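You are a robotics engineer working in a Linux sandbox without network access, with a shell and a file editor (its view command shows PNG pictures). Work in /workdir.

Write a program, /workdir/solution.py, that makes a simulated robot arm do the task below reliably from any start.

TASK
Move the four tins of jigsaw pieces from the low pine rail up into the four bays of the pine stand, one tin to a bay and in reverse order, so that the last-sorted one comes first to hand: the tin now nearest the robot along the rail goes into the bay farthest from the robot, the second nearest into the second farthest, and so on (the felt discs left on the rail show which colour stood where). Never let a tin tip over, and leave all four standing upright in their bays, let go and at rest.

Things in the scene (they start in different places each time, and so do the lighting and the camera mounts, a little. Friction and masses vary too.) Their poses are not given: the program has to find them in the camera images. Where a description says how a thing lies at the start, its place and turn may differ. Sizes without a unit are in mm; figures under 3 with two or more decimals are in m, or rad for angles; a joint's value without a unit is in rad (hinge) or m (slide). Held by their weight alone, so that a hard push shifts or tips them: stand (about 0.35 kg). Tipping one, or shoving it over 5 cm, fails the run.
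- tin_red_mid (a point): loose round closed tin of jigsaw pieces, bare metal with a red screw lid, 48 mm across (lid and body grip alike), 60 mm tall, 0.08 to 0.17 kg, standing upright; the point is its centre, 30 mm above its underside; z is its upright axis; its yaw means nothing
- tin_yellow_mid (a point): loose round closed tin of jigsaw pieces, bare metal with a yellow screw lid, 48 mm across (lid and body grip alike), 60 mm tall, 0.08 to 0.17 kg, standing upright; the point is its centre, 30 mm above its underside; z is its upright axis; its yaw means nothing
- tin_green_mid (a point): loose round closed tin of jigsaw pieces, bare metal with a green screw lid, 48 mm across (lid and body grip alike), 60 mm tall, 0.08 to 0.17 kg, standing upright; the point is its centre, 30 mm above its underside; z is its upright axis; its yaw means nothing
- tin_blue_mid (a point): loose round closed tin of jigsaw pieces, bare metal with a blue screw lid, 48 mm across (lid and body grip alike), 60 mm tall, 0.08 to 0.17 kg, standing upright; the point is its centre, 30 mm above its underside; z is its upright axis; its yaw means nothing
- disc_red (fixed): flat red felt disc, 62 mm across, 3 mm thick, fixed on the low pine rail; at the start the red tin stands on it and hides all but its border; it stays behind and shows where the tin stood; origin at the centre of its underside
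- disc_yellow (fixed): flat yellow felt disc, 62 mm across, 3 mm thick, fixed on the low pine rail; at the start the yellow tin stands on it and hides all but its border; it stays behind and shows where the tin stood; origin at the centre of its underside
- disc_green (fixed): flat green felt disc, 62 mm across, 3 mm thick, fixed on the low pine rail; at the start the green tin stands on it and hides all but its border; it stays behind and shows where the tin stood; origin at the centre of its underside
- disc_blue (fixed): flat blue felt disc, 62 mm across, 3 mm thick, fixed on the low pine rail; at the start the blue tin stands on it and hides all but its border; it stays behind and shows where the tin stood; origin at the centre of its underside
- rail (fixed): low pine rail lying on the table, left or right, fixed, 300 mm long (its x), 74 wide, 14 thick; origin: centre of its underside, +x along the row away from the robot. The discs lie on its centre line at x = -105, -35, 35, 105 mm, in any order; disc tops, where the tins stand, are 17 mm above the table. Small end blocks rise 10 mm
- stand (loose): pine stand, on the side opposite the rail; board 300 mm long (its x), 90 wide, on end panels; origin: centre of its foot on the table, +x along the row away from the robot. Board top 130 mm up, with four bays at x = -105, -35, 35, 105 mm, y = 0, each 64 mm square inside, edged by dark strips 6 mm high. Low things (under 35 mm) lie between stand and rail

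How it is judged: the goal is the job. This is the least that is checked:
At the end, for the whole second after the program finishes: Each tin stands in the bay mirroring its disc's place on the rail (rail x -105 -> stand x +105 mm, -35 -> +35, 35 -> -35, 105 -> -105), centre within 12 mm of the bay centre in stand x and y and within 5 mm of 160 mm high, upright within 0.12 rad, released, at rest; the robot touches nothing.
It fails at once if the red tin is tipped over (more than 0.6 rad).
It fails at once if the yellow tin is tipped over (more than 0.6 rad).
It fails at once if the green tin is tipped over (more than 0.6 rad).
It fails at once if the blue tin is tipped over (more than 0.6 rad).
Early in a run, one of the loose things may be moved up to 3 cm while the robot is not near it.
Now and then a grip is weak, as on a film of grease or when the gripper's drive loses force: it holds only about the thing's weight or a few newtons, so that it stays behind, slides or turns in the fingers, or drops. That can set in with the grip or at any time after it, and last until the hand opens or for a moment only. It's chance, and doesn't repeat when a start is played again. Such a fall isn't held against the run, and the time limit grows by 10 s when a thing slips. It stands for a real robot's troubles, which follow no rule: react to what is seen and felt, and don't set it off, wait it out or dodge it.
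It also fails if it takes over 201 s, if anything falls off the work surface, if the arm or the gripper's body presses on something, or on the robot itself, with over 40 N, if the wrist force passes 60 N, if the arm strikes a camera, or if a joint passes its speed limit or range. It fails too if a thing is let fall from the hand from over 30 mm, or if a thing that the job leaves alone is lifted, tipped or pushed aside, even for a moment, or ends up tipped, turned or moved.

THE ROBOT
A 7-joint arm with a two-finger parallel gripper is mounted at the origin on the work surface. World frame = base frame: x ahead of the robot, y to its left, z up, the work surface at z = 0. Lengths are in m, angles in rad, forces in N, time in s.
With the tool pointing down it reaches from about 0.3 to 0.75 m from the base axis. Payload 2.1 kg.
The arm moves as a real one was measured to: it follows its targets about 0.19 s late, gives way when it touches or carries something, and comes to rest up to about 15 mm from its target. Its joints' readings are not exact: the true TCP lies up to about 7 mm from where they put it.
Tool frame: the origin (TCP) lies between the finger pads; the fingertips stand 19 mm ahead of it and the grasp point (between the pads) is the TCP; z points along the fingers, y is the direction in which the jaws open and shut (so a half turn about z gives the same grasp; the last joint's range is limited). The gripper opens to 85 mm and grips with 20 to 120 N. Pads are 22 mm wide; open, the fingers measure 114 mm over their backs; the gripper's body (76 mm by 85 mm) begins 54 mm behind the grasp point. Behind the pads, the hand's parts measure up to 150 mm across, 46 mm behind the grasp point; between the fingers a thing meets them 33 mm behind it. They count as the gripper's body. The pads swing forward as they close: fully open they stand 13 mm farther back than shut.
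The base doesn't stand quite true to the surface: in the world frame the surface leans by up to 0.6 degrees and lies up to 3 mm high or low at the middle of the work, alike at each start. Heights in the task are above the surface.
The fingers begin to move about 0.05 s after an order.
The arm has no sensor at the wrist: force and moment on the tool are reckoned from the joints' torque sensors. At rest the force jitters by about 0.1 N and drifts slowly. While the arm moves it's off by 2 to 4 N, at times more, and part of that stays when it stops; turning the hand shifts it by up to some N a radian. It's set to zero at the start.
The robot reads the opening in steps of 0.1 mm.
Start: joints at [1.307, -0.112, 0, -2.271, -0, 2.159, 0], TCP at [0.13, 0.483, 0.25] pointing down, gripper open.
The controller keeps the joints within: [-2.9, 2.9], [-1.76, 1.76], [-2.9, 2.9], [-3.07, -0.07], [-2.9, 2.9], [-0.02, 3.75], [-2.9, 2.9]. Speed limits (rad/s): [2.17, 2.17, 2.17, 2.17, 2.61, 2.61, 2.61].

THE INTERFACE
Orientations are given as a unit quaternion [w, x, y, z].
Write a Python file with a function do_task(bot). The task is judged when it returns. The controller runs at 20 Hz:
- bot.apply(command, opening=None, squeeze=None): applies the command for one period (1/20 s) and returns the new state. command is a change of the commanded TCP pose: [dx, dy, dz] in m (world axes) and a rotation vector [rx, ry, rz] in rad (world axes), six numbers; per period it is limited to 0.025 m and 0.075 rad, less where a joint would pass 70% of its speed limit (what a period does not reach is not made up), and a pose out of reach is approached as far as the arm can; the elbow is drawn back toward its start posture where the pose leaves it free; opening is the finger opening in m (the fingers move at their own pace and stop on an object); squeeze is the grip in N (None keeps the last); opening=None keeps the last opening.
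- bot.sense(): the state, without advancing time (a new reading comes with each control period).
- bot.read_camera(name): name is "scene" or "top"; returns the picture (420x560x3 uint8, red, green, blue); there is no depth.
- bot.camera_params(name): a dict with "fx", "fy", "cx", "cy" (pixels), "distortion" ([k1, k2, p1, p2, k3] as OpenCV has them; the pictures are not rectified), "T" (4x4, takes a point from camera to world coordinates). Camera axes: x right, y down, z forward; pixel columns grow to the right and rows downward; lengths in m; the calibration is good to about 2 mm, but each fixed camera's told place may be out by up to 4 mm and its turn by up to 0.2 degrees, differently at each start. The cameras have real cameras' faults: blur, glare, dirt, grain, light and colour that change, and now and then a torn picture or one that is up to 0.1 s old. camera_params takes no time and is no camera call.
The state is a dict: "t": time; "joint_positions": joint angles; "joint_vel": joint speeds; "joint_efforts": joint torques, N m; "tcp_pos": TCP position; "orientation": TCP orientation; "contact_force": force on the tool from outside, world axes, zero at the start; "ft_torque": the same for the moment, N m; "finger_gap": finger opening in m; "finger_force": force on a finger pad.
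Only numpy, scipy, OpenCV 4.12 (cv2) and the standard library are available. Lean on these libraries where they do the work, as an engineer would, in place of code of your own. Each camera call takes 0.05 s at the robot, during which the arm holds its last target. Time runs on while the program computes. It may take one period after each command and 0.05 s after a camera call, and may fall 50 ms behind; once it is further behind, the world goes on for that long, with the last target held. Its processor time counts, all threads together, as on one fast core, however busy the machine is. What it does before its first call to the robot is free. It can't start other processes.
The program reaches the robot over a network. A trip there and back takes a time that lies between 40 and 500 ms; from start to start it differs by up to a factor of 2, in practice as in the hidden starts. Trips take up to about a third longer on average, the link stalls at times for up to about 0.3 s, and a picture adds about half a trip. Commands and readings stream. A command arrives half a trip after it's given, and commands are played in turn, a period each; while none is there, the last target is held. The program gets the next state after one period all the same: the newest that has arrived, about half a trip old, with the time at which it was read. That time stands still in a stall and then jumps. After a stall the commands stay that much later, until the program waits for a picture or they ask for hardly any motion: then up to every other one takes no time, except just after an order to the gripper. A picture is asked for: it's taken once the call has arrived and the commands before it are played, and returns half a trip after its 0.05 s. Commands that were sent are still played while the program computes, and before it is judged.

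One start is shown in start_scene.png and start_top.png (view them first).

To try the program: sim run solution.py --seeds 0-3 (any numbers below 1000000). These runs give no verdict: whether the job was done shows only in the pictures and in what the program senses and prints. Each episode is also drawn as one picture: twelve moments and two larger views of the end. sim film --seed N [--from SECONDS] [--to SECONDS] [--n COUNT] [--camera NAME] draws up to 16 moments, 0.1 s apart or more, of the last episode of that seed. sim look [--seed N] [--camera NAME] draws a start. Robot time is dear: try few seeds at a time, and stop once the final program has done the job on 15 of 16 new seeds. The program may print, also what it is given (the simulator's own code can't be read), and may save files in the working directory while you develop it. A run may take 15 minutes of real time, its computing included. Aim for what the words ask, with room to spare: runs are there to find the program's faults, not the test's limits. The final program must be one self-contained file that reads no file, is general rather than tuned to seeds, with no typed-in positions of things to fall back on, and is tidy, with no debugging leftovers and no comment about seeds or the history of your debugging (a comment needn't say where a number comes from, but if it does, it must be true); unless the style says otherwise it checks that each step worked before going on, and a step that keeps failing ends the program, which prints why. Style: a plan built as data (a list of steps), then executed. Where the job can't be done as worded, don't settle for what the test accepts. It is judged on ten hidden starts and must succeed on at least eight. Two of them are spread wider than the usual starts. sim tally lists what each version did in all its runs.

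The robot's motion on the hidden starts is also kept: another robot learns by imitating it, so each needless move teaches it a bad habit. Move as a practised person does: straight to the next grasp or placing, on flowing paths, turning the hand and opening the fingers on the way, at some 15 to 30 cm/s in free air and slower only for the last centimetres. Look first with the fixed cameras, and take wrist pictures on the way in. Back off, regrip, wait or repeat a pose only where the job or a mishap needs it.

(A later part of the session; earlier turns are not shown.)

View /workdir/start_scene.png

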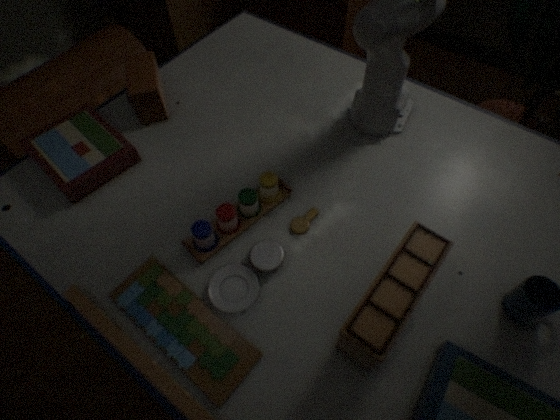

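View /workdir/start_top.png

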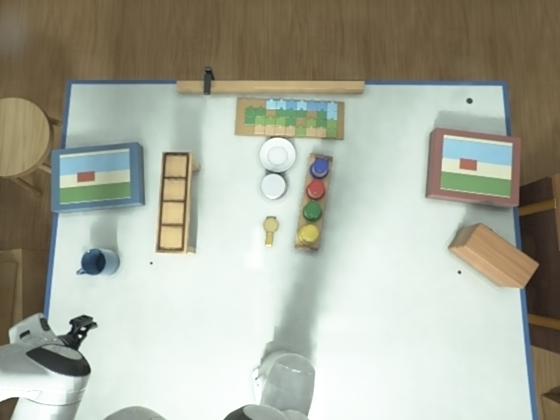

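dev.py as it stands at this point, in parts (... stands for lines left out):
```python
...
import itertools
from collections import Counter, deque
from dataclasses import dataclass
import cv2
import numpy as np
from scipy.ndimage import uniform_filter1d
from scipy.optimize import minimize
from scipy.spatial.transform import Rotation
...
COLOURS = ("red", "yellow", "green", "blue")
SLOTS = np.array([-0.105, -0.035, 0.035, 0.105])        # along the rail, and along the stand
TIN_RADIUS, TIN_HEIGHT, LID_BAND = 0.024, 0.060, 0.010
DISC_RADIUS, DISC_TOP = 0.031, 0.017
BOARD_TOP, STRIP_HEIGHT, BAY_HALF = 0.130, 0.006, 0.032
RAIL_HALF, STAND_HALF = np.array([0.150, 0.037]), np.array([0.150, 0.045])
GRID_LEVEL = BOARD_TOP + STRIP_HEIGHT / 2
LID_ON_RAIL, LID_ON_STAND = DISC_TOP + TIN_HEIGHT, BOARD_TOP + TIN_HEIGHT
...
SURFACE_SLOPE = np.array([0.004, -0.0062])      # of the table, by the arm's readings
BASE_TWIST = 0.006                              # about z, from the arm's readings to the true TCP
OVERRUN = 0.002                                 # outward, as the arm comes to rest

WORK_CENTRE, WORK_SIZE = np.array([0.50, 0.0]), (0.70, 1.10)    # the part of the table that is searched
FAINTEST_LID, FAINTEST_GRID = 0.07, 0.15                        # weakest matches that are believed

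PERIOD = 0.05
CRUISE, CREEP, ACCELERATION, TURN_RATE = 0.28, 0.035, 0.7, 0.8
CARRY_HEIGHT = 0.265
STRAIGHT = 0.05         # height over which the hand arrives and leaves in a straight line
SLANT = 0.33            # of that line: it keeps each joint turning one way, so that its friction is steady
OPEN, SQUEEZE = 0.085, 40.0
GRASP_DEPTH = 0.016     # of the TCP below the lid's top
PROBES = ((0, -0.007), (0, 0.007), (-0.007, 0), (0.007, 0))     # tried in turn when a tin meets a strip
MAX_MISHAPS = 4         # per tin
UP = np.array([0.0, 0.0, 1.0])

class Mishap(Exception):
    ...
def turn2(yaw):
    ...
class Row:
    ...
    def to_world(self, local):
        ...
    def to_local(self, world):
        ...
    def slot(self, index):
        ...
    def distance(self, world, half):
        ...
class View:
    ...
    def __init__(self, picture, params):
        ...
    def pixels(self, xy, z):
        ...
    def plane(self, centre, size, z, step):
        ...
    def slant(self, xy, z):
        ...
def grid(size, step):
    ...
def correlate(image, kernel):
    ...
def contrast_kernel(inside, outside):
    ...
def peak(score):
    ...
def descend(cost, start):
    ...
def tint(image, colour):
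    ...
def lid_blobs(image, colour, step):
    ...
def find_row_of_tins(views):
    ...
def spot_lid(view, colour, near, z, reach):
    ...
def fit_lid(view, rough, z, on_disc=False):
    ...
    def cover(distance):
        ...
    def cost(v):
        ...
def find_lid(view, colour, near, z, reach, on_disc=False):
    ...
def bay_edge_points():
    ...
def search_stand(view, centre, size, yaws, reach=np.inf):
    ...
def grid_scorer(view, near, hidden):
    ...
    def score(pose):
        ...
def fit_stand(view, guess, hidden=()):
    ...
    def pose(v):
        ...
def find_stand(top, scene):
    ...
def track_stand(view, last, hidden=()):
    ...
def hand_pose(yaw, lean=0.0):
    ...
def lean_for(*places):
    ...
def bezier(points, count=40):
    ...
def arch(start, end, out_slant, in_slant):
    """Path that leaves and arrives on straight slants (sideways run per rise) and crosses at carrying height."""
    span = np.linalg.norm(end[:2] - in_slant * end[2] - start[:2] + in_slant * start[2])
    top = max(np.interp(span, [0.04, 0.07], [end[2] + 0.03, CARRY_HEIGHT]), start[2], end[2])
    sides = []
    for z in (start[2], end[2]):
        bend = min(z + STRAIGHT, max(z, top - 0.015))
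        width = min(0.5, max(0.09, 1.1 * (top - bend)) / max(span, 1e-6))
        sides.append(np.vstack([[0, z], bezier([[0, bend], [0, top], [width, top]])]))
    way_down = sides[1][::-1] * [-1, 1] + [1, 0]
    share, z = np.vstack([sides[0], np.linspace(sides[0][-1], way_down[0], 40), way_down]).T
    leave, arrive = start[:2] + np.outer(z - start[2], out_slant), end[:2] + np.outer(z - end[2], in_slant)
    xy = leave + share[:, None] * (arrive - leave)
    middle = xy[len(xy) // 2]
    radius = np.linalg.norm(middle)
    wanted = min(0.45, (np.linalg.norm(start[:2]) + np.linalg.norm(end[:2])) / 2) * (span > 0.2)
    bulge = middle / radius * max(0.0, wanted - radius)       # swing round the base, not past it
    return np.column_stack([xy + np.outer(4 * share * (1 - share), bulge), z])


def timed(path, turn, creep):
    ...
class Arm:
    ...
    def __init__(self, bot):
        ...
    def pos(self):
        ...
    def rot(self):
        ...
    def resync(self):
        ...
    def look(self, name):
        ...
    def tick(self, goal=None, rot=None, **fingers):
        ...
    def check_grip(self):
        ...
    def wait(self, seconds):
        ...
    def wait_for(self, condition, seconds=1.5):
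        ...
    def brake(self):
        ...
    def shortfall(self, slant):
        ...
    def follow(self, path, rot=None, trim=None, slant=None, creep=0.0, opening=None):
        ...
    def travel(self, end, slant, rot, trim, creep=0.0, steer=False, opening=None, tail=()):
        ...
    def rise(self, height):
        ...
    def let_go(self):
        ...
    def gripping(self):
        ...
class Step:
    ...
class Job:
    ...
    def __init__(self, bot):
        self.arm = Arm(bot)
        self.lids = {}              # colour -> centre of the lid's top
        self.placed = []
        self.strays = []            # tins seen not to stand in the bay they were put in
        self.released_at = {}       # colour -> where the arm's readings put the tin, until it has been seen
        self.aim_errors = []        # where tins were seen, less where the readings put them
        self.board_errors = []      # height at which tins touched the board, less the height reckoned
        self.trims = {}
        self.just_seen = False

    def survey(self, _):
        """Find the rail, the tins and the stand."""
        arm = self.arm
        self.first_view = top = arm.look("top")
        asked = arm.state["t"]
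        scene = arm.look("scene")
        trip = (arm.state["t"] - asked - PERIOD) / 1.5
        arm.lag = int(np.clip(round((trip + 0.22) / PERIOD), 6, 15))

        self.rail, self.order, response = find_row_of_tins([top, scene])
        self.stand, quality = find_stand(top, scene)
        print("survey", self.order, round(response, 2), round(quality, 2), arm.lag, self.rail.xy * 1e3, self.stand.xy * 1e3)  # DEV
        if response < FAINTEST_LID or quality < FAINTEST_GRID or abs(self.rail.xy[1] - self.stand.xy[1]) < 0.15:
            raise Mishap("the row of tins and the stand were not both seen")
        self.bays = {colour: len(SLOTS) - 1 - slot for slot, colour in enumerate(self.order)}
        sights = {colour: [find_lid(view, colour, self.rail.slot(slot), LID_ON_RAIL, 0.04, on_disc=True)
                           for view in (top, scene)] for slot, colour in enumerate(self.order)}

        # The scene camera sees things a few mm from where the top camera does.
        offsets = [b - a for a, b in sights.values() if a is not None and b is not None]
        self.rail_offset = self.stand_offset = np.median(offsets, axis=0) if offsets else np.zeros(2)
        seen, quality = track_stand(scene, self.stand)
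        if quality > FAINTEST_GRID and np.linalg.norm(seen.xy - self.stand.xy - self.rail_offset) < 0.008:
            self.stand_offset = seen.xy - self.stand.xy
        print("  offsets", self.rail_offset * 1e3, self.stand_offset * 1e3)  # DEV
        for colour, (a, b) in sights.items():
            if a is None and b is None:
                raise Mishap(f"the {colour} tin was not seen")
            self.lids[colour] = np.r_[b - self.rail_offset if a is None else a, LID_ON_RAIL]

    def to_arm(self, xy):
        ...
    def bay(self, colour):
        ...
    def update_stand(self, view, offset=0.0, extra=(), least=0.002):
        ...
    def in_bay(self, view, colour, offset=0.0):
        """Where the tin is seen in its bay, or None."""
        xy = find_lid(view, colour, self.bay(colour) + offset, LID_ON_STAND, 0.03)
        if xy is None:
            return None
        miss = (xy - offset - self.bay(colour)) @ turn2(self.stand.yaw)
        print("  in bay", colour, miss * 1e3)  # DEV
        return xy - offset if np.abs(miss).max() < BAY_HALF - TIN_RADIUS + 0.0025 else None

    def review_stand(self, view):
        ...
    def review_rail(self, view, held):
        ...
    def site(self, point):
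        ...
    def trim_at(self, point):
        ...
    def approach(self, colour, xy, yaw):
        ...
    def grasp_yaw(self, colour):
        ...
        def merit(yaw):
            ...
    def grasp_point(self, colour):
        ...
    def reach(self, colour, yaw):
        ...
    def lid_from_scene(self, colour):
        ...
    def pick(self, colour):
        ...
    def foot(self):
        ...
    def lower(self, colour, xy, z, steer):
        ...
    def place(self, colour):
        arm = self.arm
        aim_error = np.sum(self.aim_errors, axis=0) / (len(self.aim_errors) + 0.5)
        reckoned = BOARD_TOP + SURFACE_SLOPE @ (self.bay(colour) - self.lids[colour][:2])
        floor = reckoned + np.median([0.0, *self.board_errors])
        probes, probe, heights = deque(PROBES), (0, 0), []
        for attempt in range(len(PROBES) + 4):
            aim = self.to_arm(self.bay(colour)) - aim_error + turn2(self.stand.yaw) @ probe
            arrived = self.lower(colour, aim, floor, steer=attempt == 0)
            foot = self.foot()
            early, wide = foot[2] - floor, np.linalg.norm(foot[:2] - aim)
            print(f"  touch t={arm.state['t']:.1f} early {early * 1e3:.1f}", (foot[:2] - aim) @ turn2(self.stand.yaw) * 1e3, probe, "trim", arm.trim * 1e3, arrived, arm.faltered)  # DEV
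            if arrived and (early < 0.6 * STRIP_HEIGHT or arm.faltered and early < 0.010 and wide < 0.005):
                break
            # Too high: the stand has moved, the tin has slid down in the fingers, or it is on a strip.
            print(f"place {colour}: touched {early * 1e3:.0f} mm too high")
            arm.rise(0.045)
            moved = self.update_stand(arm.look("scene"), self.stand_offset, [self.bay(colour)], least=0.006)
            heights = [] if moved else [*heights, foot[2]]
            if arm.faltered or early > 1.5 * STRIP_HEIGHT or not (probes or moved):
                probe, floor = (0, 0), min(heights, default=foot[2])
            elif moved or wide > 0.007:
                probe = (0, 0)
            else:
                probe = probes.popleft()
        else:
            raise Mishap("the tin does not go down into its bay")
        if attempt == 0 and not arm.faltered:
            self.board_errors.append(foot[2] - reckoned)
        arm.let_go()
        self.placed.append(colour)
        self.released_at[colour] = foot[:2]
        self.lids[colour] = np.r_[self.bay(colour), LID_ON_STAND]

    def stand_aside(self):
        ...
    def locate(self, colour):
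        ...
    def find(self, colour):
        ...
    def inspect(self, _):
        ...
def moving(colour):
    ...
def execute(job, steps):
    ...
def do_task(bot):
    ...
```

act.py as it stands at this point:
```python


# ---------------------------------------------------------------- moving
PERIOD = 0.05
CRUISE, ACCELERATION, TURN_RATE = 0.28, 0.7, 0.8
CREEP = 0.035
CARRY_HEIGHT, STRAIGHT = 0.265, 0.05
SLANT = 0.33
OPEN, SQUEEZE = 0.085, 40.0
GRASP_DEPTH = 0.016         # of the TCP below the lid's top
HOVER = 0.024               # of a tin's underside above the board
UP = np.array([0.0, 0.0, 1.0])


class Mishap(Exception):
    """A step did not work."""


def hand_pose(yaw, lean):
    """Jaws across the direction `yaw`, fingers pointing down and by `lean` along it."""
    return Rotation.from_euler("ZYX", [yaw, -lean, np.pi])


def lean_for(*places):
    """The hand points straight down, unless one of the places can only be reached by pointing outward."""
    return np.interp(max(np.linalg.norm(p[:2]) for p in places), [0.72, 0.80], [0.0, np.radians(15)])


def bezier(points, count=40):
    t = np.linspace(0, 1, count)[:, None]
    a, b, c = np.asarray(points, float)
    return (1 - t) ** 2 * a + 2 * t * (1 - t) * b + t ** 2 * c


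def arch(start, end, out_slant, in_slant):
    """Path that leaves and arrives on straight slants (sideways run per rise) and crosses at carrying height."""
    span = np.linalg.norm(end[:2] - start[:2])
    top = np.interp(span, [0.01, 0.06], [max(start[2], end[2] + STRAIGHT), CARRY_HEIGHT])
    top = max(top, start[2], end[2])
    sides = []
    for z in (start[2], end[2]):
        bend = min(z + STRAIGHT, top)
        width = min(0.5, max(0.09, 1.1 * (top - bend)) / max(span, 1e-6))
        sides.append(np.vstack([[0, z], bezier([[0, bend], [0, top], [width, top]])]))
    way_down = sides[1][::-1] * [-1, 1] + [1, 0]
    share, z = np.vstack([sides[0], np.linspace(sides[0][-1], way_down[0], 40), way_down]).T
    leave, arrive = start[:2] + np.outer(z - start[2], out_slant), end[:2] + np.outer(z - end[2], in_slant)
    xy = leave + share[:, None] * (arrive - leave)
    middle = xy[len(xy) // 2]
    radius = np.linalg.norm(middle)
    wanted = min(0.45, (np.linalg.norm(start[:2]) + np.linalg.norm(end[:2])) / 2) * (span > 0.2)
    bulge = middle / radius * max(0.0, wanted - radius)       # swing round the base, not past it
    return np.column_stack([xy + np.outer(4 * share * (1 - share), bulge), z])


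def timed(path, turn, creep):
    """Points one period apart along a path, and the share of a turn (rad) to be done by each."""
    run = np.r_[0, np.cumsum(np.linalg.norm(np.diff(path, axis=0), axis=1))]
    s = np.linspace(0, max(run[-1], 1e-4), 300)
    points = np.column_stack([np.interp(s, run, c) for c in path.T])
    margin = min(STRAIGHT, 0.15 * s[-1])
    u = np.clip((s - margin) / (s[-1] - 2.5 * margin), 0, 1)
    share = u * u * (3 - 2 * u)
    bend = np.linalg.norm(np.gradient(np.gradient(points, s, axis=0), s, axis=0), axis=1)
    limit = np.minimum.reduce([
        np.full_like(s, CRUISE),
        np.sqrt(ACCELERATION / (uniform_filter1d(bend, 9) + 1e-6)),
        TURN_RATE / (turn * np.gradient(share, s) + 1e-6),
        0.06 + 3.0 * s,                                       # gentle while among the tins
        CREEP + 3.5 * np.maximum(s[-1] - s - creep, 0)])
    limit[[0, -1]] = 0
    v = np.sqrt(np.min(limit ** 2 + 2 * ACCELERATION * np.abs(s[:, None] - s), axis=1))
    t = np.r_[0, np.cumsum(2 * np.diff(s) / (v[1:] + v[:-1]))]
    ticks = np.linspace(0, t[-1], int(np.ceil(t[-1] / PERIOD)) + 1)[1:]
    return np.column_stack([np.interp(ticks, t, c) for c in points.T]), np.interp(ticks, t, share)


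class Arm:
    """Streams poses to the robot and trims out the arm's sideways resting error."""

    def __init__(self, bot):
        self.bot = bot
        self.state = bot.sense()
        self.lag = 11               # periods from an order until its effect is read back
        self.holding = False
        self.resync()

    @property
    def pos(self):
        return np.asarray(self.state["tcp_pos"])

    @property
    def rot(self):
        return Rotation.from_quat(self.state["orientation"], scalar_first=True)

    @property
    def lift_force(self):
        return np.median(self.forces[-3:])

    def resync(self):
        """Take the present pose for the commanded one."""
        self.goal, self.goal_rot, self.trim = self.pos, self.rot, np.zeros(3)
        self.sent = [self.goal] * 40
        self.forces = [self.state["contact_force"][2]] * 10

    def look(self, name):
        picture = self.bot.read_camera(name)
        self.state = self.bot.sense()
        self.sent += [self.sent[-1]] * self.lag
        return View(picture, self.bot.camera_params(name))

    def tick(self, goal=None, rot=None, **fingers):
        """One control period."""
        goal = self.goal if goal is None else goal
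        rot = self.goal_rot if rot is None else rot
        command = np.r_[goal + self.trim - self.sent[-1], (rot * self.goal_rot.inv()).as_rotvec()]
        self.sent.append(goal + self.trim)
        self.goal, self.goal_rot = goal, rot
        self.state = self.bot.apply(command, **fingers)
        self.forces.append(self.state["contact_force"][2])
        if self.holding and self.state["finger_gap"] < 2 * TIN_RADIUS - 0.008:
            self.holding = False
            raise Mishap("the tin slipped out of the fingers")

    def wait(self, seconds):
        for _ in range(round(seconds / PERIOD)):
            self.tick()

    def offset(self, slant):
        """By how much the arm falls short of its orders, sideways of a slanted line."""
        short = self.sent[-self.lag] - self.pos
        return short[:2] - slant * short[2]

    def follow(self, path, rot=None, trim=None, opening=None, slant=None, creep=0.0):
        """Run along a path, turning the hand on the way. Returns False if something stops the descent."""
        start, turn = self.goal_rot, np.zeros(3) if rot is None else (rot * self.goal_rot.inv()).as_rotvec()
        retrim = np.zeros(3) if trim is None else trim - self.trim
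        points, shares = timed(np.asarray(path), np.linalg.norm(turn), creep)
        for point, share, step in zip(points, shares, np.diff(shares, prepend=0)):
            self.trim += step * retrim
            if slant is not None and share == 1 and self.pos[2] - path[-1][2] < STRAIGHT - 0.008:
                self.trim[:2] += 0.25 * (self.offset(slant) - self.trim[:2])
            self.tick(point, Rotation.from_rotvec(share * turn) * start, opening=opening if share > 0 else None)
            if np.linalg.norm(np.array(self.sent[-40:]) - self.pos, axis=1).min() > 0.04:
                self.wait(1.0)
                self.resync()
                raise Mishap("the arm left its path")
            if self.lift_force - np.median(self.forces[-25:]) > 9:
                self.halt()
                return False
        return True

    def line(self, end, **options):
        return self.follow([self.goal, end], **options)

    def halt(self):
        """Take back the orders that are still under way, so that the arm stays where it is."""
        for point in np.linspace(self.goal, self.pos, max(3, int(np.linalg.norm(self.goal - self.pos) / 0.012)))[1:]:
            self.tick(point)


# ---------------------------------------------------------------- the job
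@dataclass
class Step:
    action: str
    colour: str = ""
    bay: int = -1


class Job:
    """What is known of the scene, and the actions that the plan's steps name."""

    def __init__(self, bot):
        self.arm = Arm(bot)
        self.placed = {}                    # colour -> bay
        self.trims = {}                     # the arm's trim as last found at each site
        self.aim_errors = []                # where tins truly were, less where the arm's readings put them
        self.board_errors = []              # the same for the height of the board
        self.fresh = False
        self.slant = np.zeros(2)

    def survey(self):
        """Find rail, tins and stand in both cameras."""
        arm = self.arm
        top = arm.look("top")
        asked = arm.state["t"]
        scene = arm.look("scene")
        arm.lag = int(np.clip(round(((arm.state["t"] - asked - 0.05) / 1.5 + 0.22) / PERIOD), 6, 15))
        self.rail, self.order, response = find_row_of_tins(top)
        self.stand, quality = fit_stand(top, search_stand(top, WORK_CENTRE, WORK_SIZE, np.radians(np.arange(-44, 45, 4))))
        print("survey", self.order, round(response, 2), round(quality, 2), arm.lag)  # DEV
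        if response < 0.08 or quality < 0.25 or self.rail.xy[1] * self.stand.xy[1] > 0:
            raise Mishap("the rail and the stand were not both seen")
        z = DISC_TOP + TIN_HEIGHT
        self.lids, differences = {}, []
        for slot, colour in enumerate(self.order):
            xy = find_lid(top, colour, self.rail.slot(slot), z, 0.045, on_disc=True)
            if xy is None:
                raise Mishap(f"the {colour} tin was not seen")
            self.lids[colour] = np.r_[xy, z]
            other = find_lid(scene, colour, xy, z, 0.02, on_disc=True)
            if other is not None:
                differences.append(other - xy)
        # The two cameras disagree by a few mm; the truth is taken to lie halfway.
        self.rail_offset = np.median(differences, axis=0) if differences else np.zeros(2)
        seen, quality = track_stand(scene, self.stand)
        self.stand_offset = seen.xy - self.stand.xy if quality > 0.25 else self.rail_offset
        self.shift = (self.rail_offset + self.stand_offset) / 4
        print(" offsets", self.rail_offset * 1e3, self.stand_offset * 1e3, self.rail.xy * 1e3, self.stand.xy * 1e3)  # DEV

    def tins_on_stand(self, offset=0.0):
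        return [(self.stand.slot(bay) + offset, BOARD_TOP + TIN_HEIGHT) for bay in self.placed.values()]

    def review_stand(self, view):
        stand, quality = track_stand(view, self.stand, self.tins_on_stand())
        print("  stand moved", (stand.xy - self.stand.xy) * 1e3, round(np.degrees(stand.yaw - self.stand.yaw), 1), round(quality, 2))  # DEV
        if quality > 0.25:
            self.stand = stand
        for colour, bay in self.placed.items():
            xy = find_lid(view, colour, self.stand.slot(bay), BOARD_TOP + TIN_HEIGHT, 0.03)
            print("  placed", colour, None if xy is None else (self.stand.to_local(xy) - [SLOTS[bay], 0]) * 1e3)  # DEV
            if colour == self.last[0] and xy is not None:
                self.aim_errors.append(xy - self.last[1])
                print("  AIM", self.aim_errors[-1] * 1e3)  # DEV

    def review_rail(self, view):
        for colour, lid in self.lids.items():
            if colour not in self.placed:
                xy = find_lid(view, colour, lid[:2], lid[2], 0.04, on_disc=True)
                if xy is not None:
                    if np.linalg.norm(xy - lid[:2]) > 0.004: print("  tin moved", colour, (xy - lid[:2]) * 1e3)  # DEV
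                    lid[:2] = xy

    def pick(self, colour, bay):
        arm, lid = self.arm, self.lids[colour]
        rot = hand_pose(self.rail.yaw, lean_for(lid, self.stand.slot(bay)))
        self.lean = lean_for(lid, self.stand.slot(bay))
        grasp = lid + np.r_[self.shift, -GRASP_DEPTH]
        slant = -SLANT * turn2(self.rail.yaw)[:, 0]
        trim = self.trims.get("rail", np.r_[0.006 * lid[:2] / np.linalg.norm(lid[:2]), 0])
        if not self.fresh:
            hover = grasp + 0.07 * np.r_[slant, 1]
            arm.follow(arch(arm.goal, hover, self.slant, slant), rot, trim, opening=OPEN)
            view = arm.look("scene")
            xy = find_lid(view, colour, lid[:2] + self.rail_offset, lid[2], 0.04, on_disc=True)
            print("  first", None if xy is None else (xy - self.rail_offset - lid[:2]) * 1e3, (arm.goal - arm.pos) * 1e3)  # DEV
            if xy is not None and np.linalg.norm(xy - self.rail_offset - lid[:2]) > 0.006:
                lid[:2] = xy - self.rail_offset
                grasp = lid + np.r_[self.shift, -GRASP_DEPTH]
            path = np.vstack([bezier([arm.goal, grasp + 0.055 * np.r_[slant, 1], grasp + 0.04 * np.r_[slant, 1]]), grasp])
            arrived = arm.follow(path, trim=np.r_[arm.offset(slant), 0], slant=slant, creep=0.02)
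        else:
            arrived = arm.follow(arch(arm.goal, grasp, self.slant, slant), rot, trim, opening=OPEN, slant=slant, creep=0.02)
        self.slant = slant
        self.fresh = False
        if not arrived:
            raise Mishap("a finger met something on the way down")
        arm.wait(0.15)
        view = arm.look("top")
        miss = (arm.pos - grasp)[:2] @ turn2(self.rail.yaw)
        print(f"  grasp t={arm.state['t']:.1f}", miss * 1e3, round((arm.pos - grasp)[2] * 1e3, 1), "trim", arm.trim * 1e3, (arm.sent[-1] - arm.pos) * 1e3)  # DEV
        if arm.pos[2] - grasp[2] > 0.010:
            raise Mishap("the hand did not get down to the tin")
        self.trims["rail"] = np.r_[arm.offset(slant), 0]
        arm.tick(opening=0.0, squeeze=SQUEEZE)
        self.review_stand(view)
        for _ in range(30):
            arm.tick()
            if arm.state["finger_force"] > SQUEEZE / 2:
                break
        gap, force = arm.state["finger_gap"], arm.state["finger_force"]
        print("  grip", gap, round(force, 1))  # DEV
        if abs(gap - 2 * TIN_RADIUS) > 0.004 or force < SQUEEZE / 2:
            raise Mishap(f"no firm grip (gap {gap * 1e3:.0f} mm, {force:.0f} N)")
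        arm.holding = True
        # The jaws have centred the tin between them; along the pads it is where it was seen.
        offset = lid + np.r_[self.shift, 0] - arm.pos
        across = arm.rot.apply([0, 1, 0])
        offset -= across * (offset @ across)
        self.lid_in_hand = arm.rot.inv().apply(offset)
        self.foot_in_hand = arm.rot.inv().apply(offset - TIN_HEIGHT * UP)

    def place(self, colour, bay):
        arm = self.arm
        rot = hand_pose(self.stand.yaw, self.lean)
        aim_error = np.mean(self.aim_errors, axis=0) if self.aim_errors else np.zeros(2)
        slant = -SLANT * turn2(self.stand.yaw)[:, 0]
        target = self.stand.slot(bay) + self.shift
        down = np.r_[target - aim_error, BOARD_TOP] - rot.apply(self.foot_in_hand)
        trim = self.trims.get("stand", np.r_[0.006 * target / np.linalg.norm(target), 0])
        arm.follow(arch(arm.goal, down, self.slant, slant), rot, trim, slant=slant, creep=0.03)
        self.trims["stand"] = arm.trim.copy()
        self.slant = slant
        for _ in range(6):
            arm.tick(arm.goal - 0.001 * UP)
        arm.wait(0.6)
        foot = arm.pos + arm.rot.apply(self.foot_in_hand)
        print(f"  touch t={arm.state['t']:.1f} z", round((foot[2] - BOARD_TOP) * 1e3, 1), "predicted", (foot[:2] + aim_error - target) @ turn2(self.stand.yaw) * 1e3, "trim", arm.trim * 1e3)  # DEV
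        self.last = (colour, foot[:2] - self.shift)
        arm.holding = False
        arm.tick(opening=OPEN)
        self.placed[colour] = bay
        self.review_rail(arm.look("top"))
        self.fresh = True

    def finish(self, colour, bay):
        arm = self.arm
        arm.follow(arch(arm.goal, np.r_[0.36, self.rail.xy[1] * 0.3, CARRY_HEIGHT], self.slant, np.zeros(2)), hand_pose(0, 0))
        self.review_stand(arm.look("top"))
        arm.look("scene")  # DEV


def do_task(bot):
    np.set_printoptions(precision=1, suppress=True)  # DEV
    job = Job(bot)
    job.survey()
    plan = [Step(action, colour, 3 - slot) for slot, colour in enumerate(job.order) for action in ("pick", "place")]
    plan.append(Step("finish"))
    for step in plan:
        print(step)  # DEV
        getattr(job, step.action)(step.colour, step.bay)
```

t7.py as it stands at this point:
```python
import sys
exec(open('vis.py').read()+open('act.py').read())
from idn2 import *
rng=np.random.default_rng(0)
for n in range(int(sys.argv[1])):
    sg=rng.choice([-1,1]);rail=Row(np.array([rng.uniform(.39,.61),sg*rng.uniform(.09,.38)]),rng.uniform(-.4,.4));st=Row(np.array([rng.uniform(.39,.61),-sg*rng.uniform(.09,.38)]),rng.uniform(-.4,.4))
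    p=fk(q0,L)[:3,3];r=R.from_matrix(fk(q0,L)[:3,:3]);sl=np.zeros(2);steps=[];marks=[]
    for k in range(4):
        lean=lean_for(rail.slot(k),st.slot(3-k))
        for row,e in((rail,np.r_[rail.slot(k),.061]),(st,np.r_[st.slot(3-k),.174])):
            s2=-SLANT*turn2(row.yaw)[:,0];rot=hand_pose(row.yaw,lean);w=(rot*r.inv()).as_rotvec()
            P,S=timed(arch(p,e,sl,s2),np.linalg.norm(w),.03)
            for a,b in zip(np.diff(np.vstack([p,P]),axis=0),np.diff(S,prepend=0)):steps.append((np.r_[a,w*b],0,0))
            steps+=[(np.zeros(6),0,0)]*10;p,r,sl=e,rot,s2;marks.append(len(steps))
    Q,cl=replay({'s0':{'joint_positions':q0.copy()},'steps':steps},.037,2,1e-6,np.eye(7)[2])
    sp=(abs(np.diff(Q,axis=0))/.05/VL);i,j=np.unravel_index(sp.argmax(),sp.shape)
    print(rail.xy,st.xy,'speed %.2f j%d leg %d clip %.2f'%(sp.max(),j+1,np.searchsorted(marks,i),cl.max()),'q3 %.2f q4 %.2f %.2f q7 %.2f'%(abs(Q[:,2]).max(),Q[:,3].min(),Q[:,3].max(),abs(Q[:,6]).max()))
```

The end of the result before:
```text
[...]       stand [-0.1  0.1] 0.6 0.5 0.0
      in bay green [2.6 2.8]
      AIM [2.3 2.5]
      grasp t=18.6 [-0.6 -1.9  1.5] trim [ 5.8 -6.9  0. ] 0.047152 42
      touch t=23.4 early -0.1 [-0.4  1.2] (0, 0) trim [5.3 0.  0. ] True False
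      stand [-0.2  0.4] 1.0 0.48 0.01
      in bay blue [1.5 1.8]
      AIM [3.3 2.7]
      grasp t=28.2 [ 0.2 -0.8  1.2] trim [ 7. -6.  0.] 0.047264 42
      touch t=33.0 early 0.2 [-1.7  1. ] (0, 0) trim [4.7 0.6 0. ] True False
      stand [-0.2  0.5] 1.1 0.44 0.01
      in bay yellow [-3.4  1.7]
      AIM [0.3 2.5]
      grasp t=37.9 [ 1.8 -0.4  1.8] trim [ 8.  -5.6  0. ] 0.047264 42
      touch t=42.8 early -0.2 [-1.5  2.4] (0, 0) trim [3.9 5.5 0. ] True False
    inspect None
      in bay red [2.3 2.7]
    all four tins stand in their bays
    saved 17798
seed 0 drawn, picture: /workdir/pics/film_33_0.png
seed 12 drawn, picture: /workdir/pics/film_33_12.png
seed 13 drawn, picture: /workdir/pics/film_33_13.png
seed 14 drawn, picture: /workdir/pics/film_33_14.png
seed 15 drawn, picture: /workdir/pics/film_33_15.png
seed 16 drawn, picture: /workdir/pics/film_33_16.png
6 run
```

```bash
cd /workdir; cat > slips.py <<'E'
import pickle,glob,numpy as np
for f in glob.glob('data/r*.pkl'):
    S=[s[2] for s in pickle.load(open(f,'rb'))['steps']];O=[s[1] for s in pickle.load(open(f,'rb'))['steps']];held=False;ev=None
    for s,o in zip(S,O):
        if o is not None and o>0: held=False;ev=None
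        if o==0: held='closing'
        if held=='closing' and s['finger_force']>20: held=True;t0=s['t']
        if held is True:
            if s['finger_force']<20 and not ev: ev=s
            if ev and (s['finger_force']>20 or s['finger_gap']<.04):
                print(f,'after %.1f s, z %.0f, lasted %.2f, %s'%(ev['t']-t0,ev['tcp_pos'][2]*1e3,s['t']-ev['t'],'LOST' if s['finger_gap']<.04 else 'held'));ev=None
                if s['finger_gap']<.04: held=False
E
python3 slips.py
cat > inj.py <<'E'

import os
_place, _survey, _upd = Job.place, Job.survey, Job.update_stand
def place(self, colour):
    k = self.order.index(colour); first = colour not in getattr(self, 'done', set()); self.done = getattr(self, 'done', set()) | {colour}
    if first and SC == 0 and k == 0:      # strip hit
        self.aim_errors = [np.array([0, .016])]; _place(self, colour); self.aim_errors = []; return
    if first and SC == 0 and k == 2:      # left on the table
        p = self.rail.to_world([0.0, .10 * np.sign(self.rail.xy[1])]); arm = self.arm
        arm.travel(np.r_[self.to_arm(p), .043], arm.slant, arm.goal_rot, arm.trim, creep=.03); arm.wait(.6); arm.let_go(); arm.rise(.1); print('   truth', p * 1e3)
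        raise Mishap('injected')
    if first and SC == 1 and k == 0:      # stand moved late
        self.stand = Row(self.stand.xy + [.015, -.02], self.stand.yaw)
    if first and SC == 1 and k == 1:      # called misplaced
        _place(self, colour); self.released_at.clear(); self.lids[colour][:2] += [.012, 0]; self.later = colour; return
    _place(self, colour)
    if first and SC == 1 and k == 2: self.strays.append(self.later)
def survey(self, _):
    global SC
    _survey(self, _); SC = int(self.stand.xy[1] > 0)
    if SC == 1: self.lids[self.order[0]][:2] += [-.01, .026]
Job.place, Job.survey = place, survey
E
cat dev.py inj.py rec.py > x5.py; sim run x5.py --seeds 10,14 | grep -vE "next|survey None"
```

```text
data/r13758.pkl after 0.7 s, z 67, lasted 0.27, LOST
data/r13758.pkl after 0.3 s, z 62, lasted 0.40, held
data/r57336.pkl after 0.3 s, z 62, lasted 0.39, held
data/r57336.pkl after 0.6 s, z 64, lasted 0.12, held
data/r53910.pkl after 0.3 s, z 62, lasted 0.87, LOST
data/r53910.pkl after 2.1 s, z 258, lasted 0.05, held
data/r76792.pkl after 1.0 s, z 109, lasted 0.13, held
seed 10: ran (59.34 s, 0.53 s of it while the program computed)
  peaks (forces smoothed over 0.04 s; joint_speed as a share of its limit): {'wrist_N': 5.91, 'joint_speed': 0.39}
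  printed:
    survey ['blue', 'yellow', 'red', 'green'] 0.27 0.58 10 [508. 144.] [ 483.1 -295.5]
      offsets [0.9 3.8] [-1.1  1. ]
    pick blue
      closer [-0.1 -0.7]
      stand [  6.3 -20.1] 21.3 0.58 0.44
      grasp t=7.1 [-0.1  1.3  1.3] trim [7.3 3.7 0. ] 0.047152 42
    place blue
      touch t=12.2 early 0.7 [0.5 0.5] (0, 0) trim [ 9.3 -6.   0. ] True False
    pick yellow
      stand [ 0.3 -0.5] 0.9 0.56 0.01
      in bay blue [-0.4 -7.1]
      AIM [0.5 3. ]
      grasp t=17.2 [0.5 2.3 1.5] trim [8.4 3.  0. ] 0.047152 42
    place yellow
      touch t=22.1 early -0.0 [-0.  -0.4] (0, 0) trim [ 9.5 -4.9  0. ] True False
    pick red
      stand [ 0.3 -0.6] 1.1 0.52 0.01
      in bay yellow [ 1.  -1.4]
      AIM [1.5 1.3]
      grasp t=26.9 [0.1 0.6 1.1] trim [8.8 1.8 0. ] 0.047152 42
    place red
       truth [528.8 241.8]
    place red: injected
    find red
      stand [ 0.3 -0.6] 1.1 0.52 0.01
      locate [533.  241.4  50. ] [0.5 0.2] [0.5 0.2]
      height 0.0596485120203788
    pick red
      grasp t=41.1 [-0.3  2.5  1.2] trim [7.7 5.9 0. ] 0.047152 42
    place red
      touch t=46.4 early -0.2 [-0.7 -2.7] (0, 0) trim [ 7.4 -5.5  0. ] True False
    pick green
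      stand [ 0.3 -0.8] 1.2 0.49 0.02
      in bay red [-3.3 -2.3]
      AIM [-1.8  1.6]
      grasp t=51.4 [ 1.  -0.2  0.8] trim [9.6 1.1 0. ] 0.047152 42
    place green
      touch t=56.3 early 0.7 [-1.1 -2.3] (0, 0) trim [ 6.7 -5.8  0. ] True False
    inspect None
      in bay green [ 1.  -3.8]
    all four tins stand in their bays
    saved 60888
seed 14: ran (58.78 s, 0.62 s of it while the program computed)
  peaks (forces smoothed over 0.04 s; joint_speed as a share of its limit): {'wrist_N': 8.04, 'joint_speed': 0.35}
  printed:
    survey ['red', 'green', 'yellow', 'blue'] 0.27 0.5 9 [ 444. -312.] [455.4 105.7]
      offsets [2.2 0.6] [ 1.  -1.5]
    pick red
      closer [ 10.2 -26.6]
      stand [21.5 -5.8] 22.3 0.53 0.63
      grasp t=8.4 [-1.2 -2.5  1.6] trim [ 4.4 -7.7  0. ] 0.047264 42
    place red
      touch t=13.3 early 5.1 [ 0.6 -0.1] (0, 0) trim [11.3  0.3  0. ] True False
    place red: touched 5 mm too high
      stand [-14.8  19.5] 25.2 0.57 0.75
      touch t=16.7 early -0.6 [ 3.6 -4. ] (0, 0) trim [11.3  0.3  0. ] True False
    pick green
      stand [-0.2  0.7] 1.9 0.51 0.02
      in bay red [2.7 1. ]
      AIM [-1.4  4.8]
      grasp t=21.7 [-0.1 -2.4  1.5] trim [ 6.5 -6.9  0. ] 0.047264 42
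    place green
      touch t=26.4 early -0.3 [-0.6  0.9] (0, 0) trim [10.5  0.7  0. ] True False
    pick yellow
      stand [-0.2  0.9] 2.5 0.46 0.03
      grasp t=31.1 [ 0.2 -1.5  0.8] trim [ 7.7 -5.8  0. ] 0.047488 33
    place yellow
      touch t=35.8 early 0.7 [-0.8  1.2] (0, 0) trim [ 4.5 -0.2  0. ] True False
    the green tin is not standing in its bay
    find green
      stand [-0.1  1.3] 3.1 0.38 0.05
      locate [509.9 105.9 190. ] [0.5 0.1] [0.5 0.1]
      height 0.19312809930232105
    pick green
      grasp t=44.4 [ 0.1 -0.8  1. ] trim [4.2 1.3 0. ] 0.047152 42
    place green
      touch t=46.6 early -0.0 [-7.4 -0.7] (0, 0) trim [-0.   0.1  0. ] True False
    pick blue
      stand [ 0.4 -0.2] 0.5 0.4 0.0
      in bay yellow [-0.1  1. ]
      AIM [-0.2  3.8]
      in bay green [-7.7  1. ]
      AIM [-1.5  4.9]
      grasp t=51.1 [ 1.2 -0.3  1.1] trim [ 8.5 -5.1  0. ] 0.047264 42
    place blue
      touch t=55.8 early 0.4 [-2.9  0.6] (0, 0) trim [6.1 0.7 0. ] True False
    inspect None
      in bay blue [-0.6  0.5]
    all four tins stand in their bays
    saved 8350
seed 10 drawn, picture: /workdir/pics/film_35_10.png
seed 14 drawn, picture: /workdir/pics/film_35_14.png
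2 run
```

```bash
cd /workdir; python3 - <<'E'
s=open('dev.py').read()
def sub(a,b):
    global s
    assert a in s,a
    s=s.replace(a,b)
sub("[end[2] + 0.03, CARRY_HEIGHT]","[end[2] + HOP, CARRY_HEIGHT]")
sub("arm.rise(0.045)","arm.rise(HOP)")
sub("CARRY_HEIGHT = 0.265\n","CARRY_HEIGHT = 0.265\nHOP = 0.045             # rise before a second try at the same place\n")
sub("            arrived = self.lower(colour, aim, floor, steer=attempt == 0)\n",
"""            # After a mere hop the joints stick for most of the way down, which would mislead the steering.
            arrived = self.lower(colour, aim, floor, steer=arm.goal[2] < BOARD_TOP)
""")
sub('''        print("  in bay", colour, miss * 1e3)  # DEV
''','''        print(f"{colour} tin seen {miss[0] * 1e3:+.0f}, {miss[1] * 1e3:+.0f} mm from its bay's centre")
''')
sub('''        if attempt == 0 and not arm.faltered:
''','''        if arm.faltered:
            print(f"place {colour}: the grip gave way for a moment")
        elif attempt == 0:
''')
sub('''        self.lids = {}              # colour -> centre of the lid's top
''','''        self.first_view = None
        self.rail = self.stand = None
        self.rail_offset = self.stand_offset = np.zeros(2)      # scene camera's place less top camera's
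        self.order = []             # colours along the rail, nearest first
        self.bays = {}              # colour -> index of its bay
        self.lids = {}              # colour -> centre of the lid's top
''')
sub('''        self.trims = {}
        self.just_seen = False
''','''        self.trims = {}             # site -> the arm's trim there
        self.just_seen = False      # the next tin needs no closer look
        self.lean = 0.0             # of the hand, kept from grasp to release
        self.foot_in_hand = None    # centre of the held tin's underside, in the tool frame
''')
sub("        # The scene camera sees things a few mm from where the top camera does.\n","")
open('dev.py','w').write(s)
E
sed -i "s/exec(open('vis.py').read()+open('act.py').read())/from dev import */; s/rng.uniform(.39,.61),-sg\*rng.uniform(.09,.38)/rng.uniform(.56,.64),-sg*rng.uniform(.25,.40)/; s/rng.uniform(.39,.61),sg/rng.uniform(.38,.64),sg/" t7.py; OMP_NUM_THREADS=1 python3 t7.py 20
python3 - <<'E'
from dev import *
p=np.array([.25,.43,.265]);z=np.zeros(2)
for path in(arch(p,p,z,z),np.array([p,p])):
    a,b=timed(path,0.,0.);print(a.shape,np.isfinite(a).all(),b)
E
sed -i 's/\[0, .016\]/[0, .022]/' inj.py; sed -i 's/SC == 0 and k == 2/SC == 9/; s/SC == 1 and k == 0/SC == 9/' inj.py; cat dev.py inj.py rec.py > x5.py; sim run x5.py --seeds 10,14 | grep -vE "next|survey None|grasp|  stand|AIM"
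```

```text
[0.45  0.102] [ 0.625 -0.387] speed 0.65 j4 leg 1 clip 1.00 q3 0.75 q4 -2.95 -1.09 q7 1.61
[0.57  0.248] [ 0.625 -0.25 ] speed 0.48 j4 leg 1 clip 1.00 q3 0.36 q4 -2.55 -1.35 q7 0.84
[0.57  0.141] [ 0.603 -0.295] speed 0.51 j4 leg 1 clip 1.00 q3 0.38 q4 -2.68 -1.36 q7 0.50
[ 0.387 -0.126] [0.612 0.342] speed 0.70 j2 leg 0 clip 1.05 q3 0.82 q4 -3.16 -1.30 q7 0.77
[ 0.635 -0.289] [0.615 0.308] speed 0.44 j4 leg 1 clip 1.00 q3 0.63 q4 -2.46 -1.32 q7 1.16
[0.568 0.242] [ 0.599 -0.383] speed 0.54 j4 leg 1 clip 1.00 q3 0.51 q4 -2.51 -1.25 q7 1.13
[0.529 0.183] [ 0.587 -0.309] speed 0.50 j4 leg 1 clip 1.00 q3 0.42 q4 -2.66 -1.38 q7 0.98
[ 0.439 -0.271] [0.627 0.368] speed 0.70 j5 leg 0 clip 3.01 q3 1.18 q4 -2.96 -1.15 q7 1.09
[0.395 0.187] [ 0.596 -0.369] speed 0.55 j4 leg 1 clip 1.00 q3 0.84 q4 -2.96 -1.31 q7 1.73
[0.394 0.207] [ 0.567 -0.337] speed 0.53 j4 leg 1 clip 1.00 q3 0.68 q4 -2.89 -1.37 q7 1.25
[0.432 0.363] [ 0.568 -0.344] speed 0.50 j4 leg 1 clip 1.00 q3 0.62 q4 -2.56 -1.38 q7 1.11
[0.494 0.367] [ 0.594 -0.343] speed 0.50 j4 leg 1 clip 1.00 q3 0.55 q4 -2.49 -1.33 q7 1.15
[0.5  0.31] [ 0.602 -0.368] speed 0.53 j4 leg 1 clip 1.00 q3 0.62 q4 -2.66 -1.30 q7 1.25
[0.571 0.296] [ 0.569 -0.359] speed 0.47 j4 leg 1 clip 1.00 q3 0.42 q4 -2.45 -1.36 q7 1.20
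[0.384 0.34 ] [ 0.637 -0.272] speed 0.56 j4 leg 1 clip 1.00 q3 0.65 q4 -2.86 -1.31 q7 0.99
[0.611 0.328] [ 0.579 -0.37 ] speed 0.46 j4 leg 1 clip 1.00 q3 0.41 q4 -2.31 -1.33 q7 1.34
[0.52  0.218] [ 0.563 -0.36 ] speed 0.51 j4 leg 1 clip 1.00 q3 0.45 q4 -2.70 -1.36 q7 0.83
[ 0.387 -0.299] [0.621 0.327] speed 0.70 j1 leg 0 clip 2.59 q3 1.39 q4 -3.03 -1.25 q7 0.62
[ 0.599 -0.109] [0.594 0.395] speed 0.55 j4 leg 1 clip 1.00 q3 0.52 q4 -2.71 -1.25 q7 0.68
[ 0.447 -0.16 ] [0.578 0.269] speed 0.49 j4 leg 1 clip 1.00 q3 0.72 q4 -2.78 -1.41 q7 0.87
(23, 3) True [0.         0.         0.         0.         0.00970218 0.07132009
 0.1981311  0.35144952 0.47410928 0.55227289 0.59915079 0.65260359
 0.74295176 0.85960321 0.96246286 0.99956684 1.         1.
 1.         1.         1.         1.         1.        ]
(1, 3) True [1.]
seed 10: ran (61.99 s, 0.56 s of it while the program computed)
  peaks (forces smoothed over 0.04 s; joint_speed as a share of its limit): {'wrist_N': 7.36, 'joint_speed': 0.38}
  printed:
    survey ['blue', 'yellow', 'red', 'green'] 0.27 0.58 10 [508. 144.] [ 483.1 -295.5]
      offsets [0.9 3.8] [-1.1  1. ]
    pick blue
      closer [-0.1 -0.6]
    place blue
      touch t=12.3 early 6.6 [ 1.  -1.1] (0, 0) trim [ 9.1 -6.3  0. ] True False
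    place blue: touched 7 mm too high
      touch t=15.7 early 6.5 [-0.4 -0.2] (0, -0.007) trim [ 9.1 -6.3  0. ] True False
    place blue: touched 7 mm too high
      touch t=19.1 early 6.5 [ 2.1 -3.5] (0, 0.007) trim [ 9.1 -6.3  0. ] True False
    place blue: touched 7 mm too high
      touch t=22.4 early 6.6 [ 1.5 -2.3] (-0.007, 0) trim [ 9.1 -6.3  0. ] True False
    place blue: touched 7 mm too high
      touch t=25.8 early 6.7 [-2.  -1.8] (0.007, 0) trim [ 9.1 -6.3  0. ] True False
    place blue: touched 7 mm too high
      touch t=29.4 early 0.3 [ 1.1 -3.5] (0, 0) trim [ 9.1 -6.3  0. ] True False
    pick yellow
    blue tin seen -0, -10 mm from its bay's centre
    place yellow
      touch t=39.1 early 0.4 [-0.2 -0.4] (0, 0) trim [ 9.6 -4.9  0. ] True False
    pick red
    yellow tin seen +1, -4 mm from its bay's centre
    place red
      touch t=48.9 early 0.9 [-0.9 -2.3] (0, 0) trim [ 7.5 -5.2  0. ] True False
    pick green
    red tin seen -3, -4 mm from its bay's centre
    place green
      touch t=59.0 early 0.3 [-1.2 -2.3] (0, 0) trim [ 6.7 -5.9  0. ] True False
    inspect None
    green tin seen +1, -4 mm from its bay's centre
    all four tins stand in their bays
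    saved 60888
seed 14: ran (55.71 s, 0.58 s of it while the program computed)
  peaks (forces smoothed over 0.04 s; joint_speed as a share of its limit): {'wrist_N': 8.23, 'joint_speed': 0.36}
  printed:
    survey ['red', 'green', 'yellow', 'blue'] 0.27 0.5 9 [ 444. -312.] [455.4 105.7]
      offsets [2.2 0.6] [ 1.  -1.5]
    pick red
      closer [ 10.2 -26.6]
    place red
      touch t=13.3 early -0.6 [-0.   0.3] (0, 0) trim [11.3  0.7  0. ] True False
    pick green
    red tin seen -1, +5 mm from its bay's centre
    place green
      touch t=23.1 early 0.5 [-0.1  0.9] (0, 0) trim [10.9  0.6  0. ] True False
    pick yellow
    place yellow
      touch t=32.4 early -0.3 [-1.3  1.3] (0, 0) trim [ 4.4 -0.2  0. ] True False
    the green tin is not standing in its bay
    find green
      locate [509.9 105.9 190. ] [0.5 0.1] [0.5 0.1]
      height 0.19372644933825026
    pick green
    place green
      touch t=43.5 early 0.0 [-4.2  0.8] (0, 0) trim [1.9 1.8 0. ] True False
    pick blue
    yellow tin seen -0, +2 mm from its bay's centre
    green tin seen -5, +3 mm from its bay's centre
    place blue
      touch t=52.7 early -0.5 [-2.4  0.8] (0, 0) trim [5.4 0.3 0. ] True False
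    inspect None
    blue tin seen -1, +1 mm from its bay's centre
    all four tins stand in their bays
    saved 8350
seed 10 drawn, picture: /workdir/pics/film_37_10.png
seed 14 drawn, picture: /workdir/pics/film_37_14.png
2 run
```

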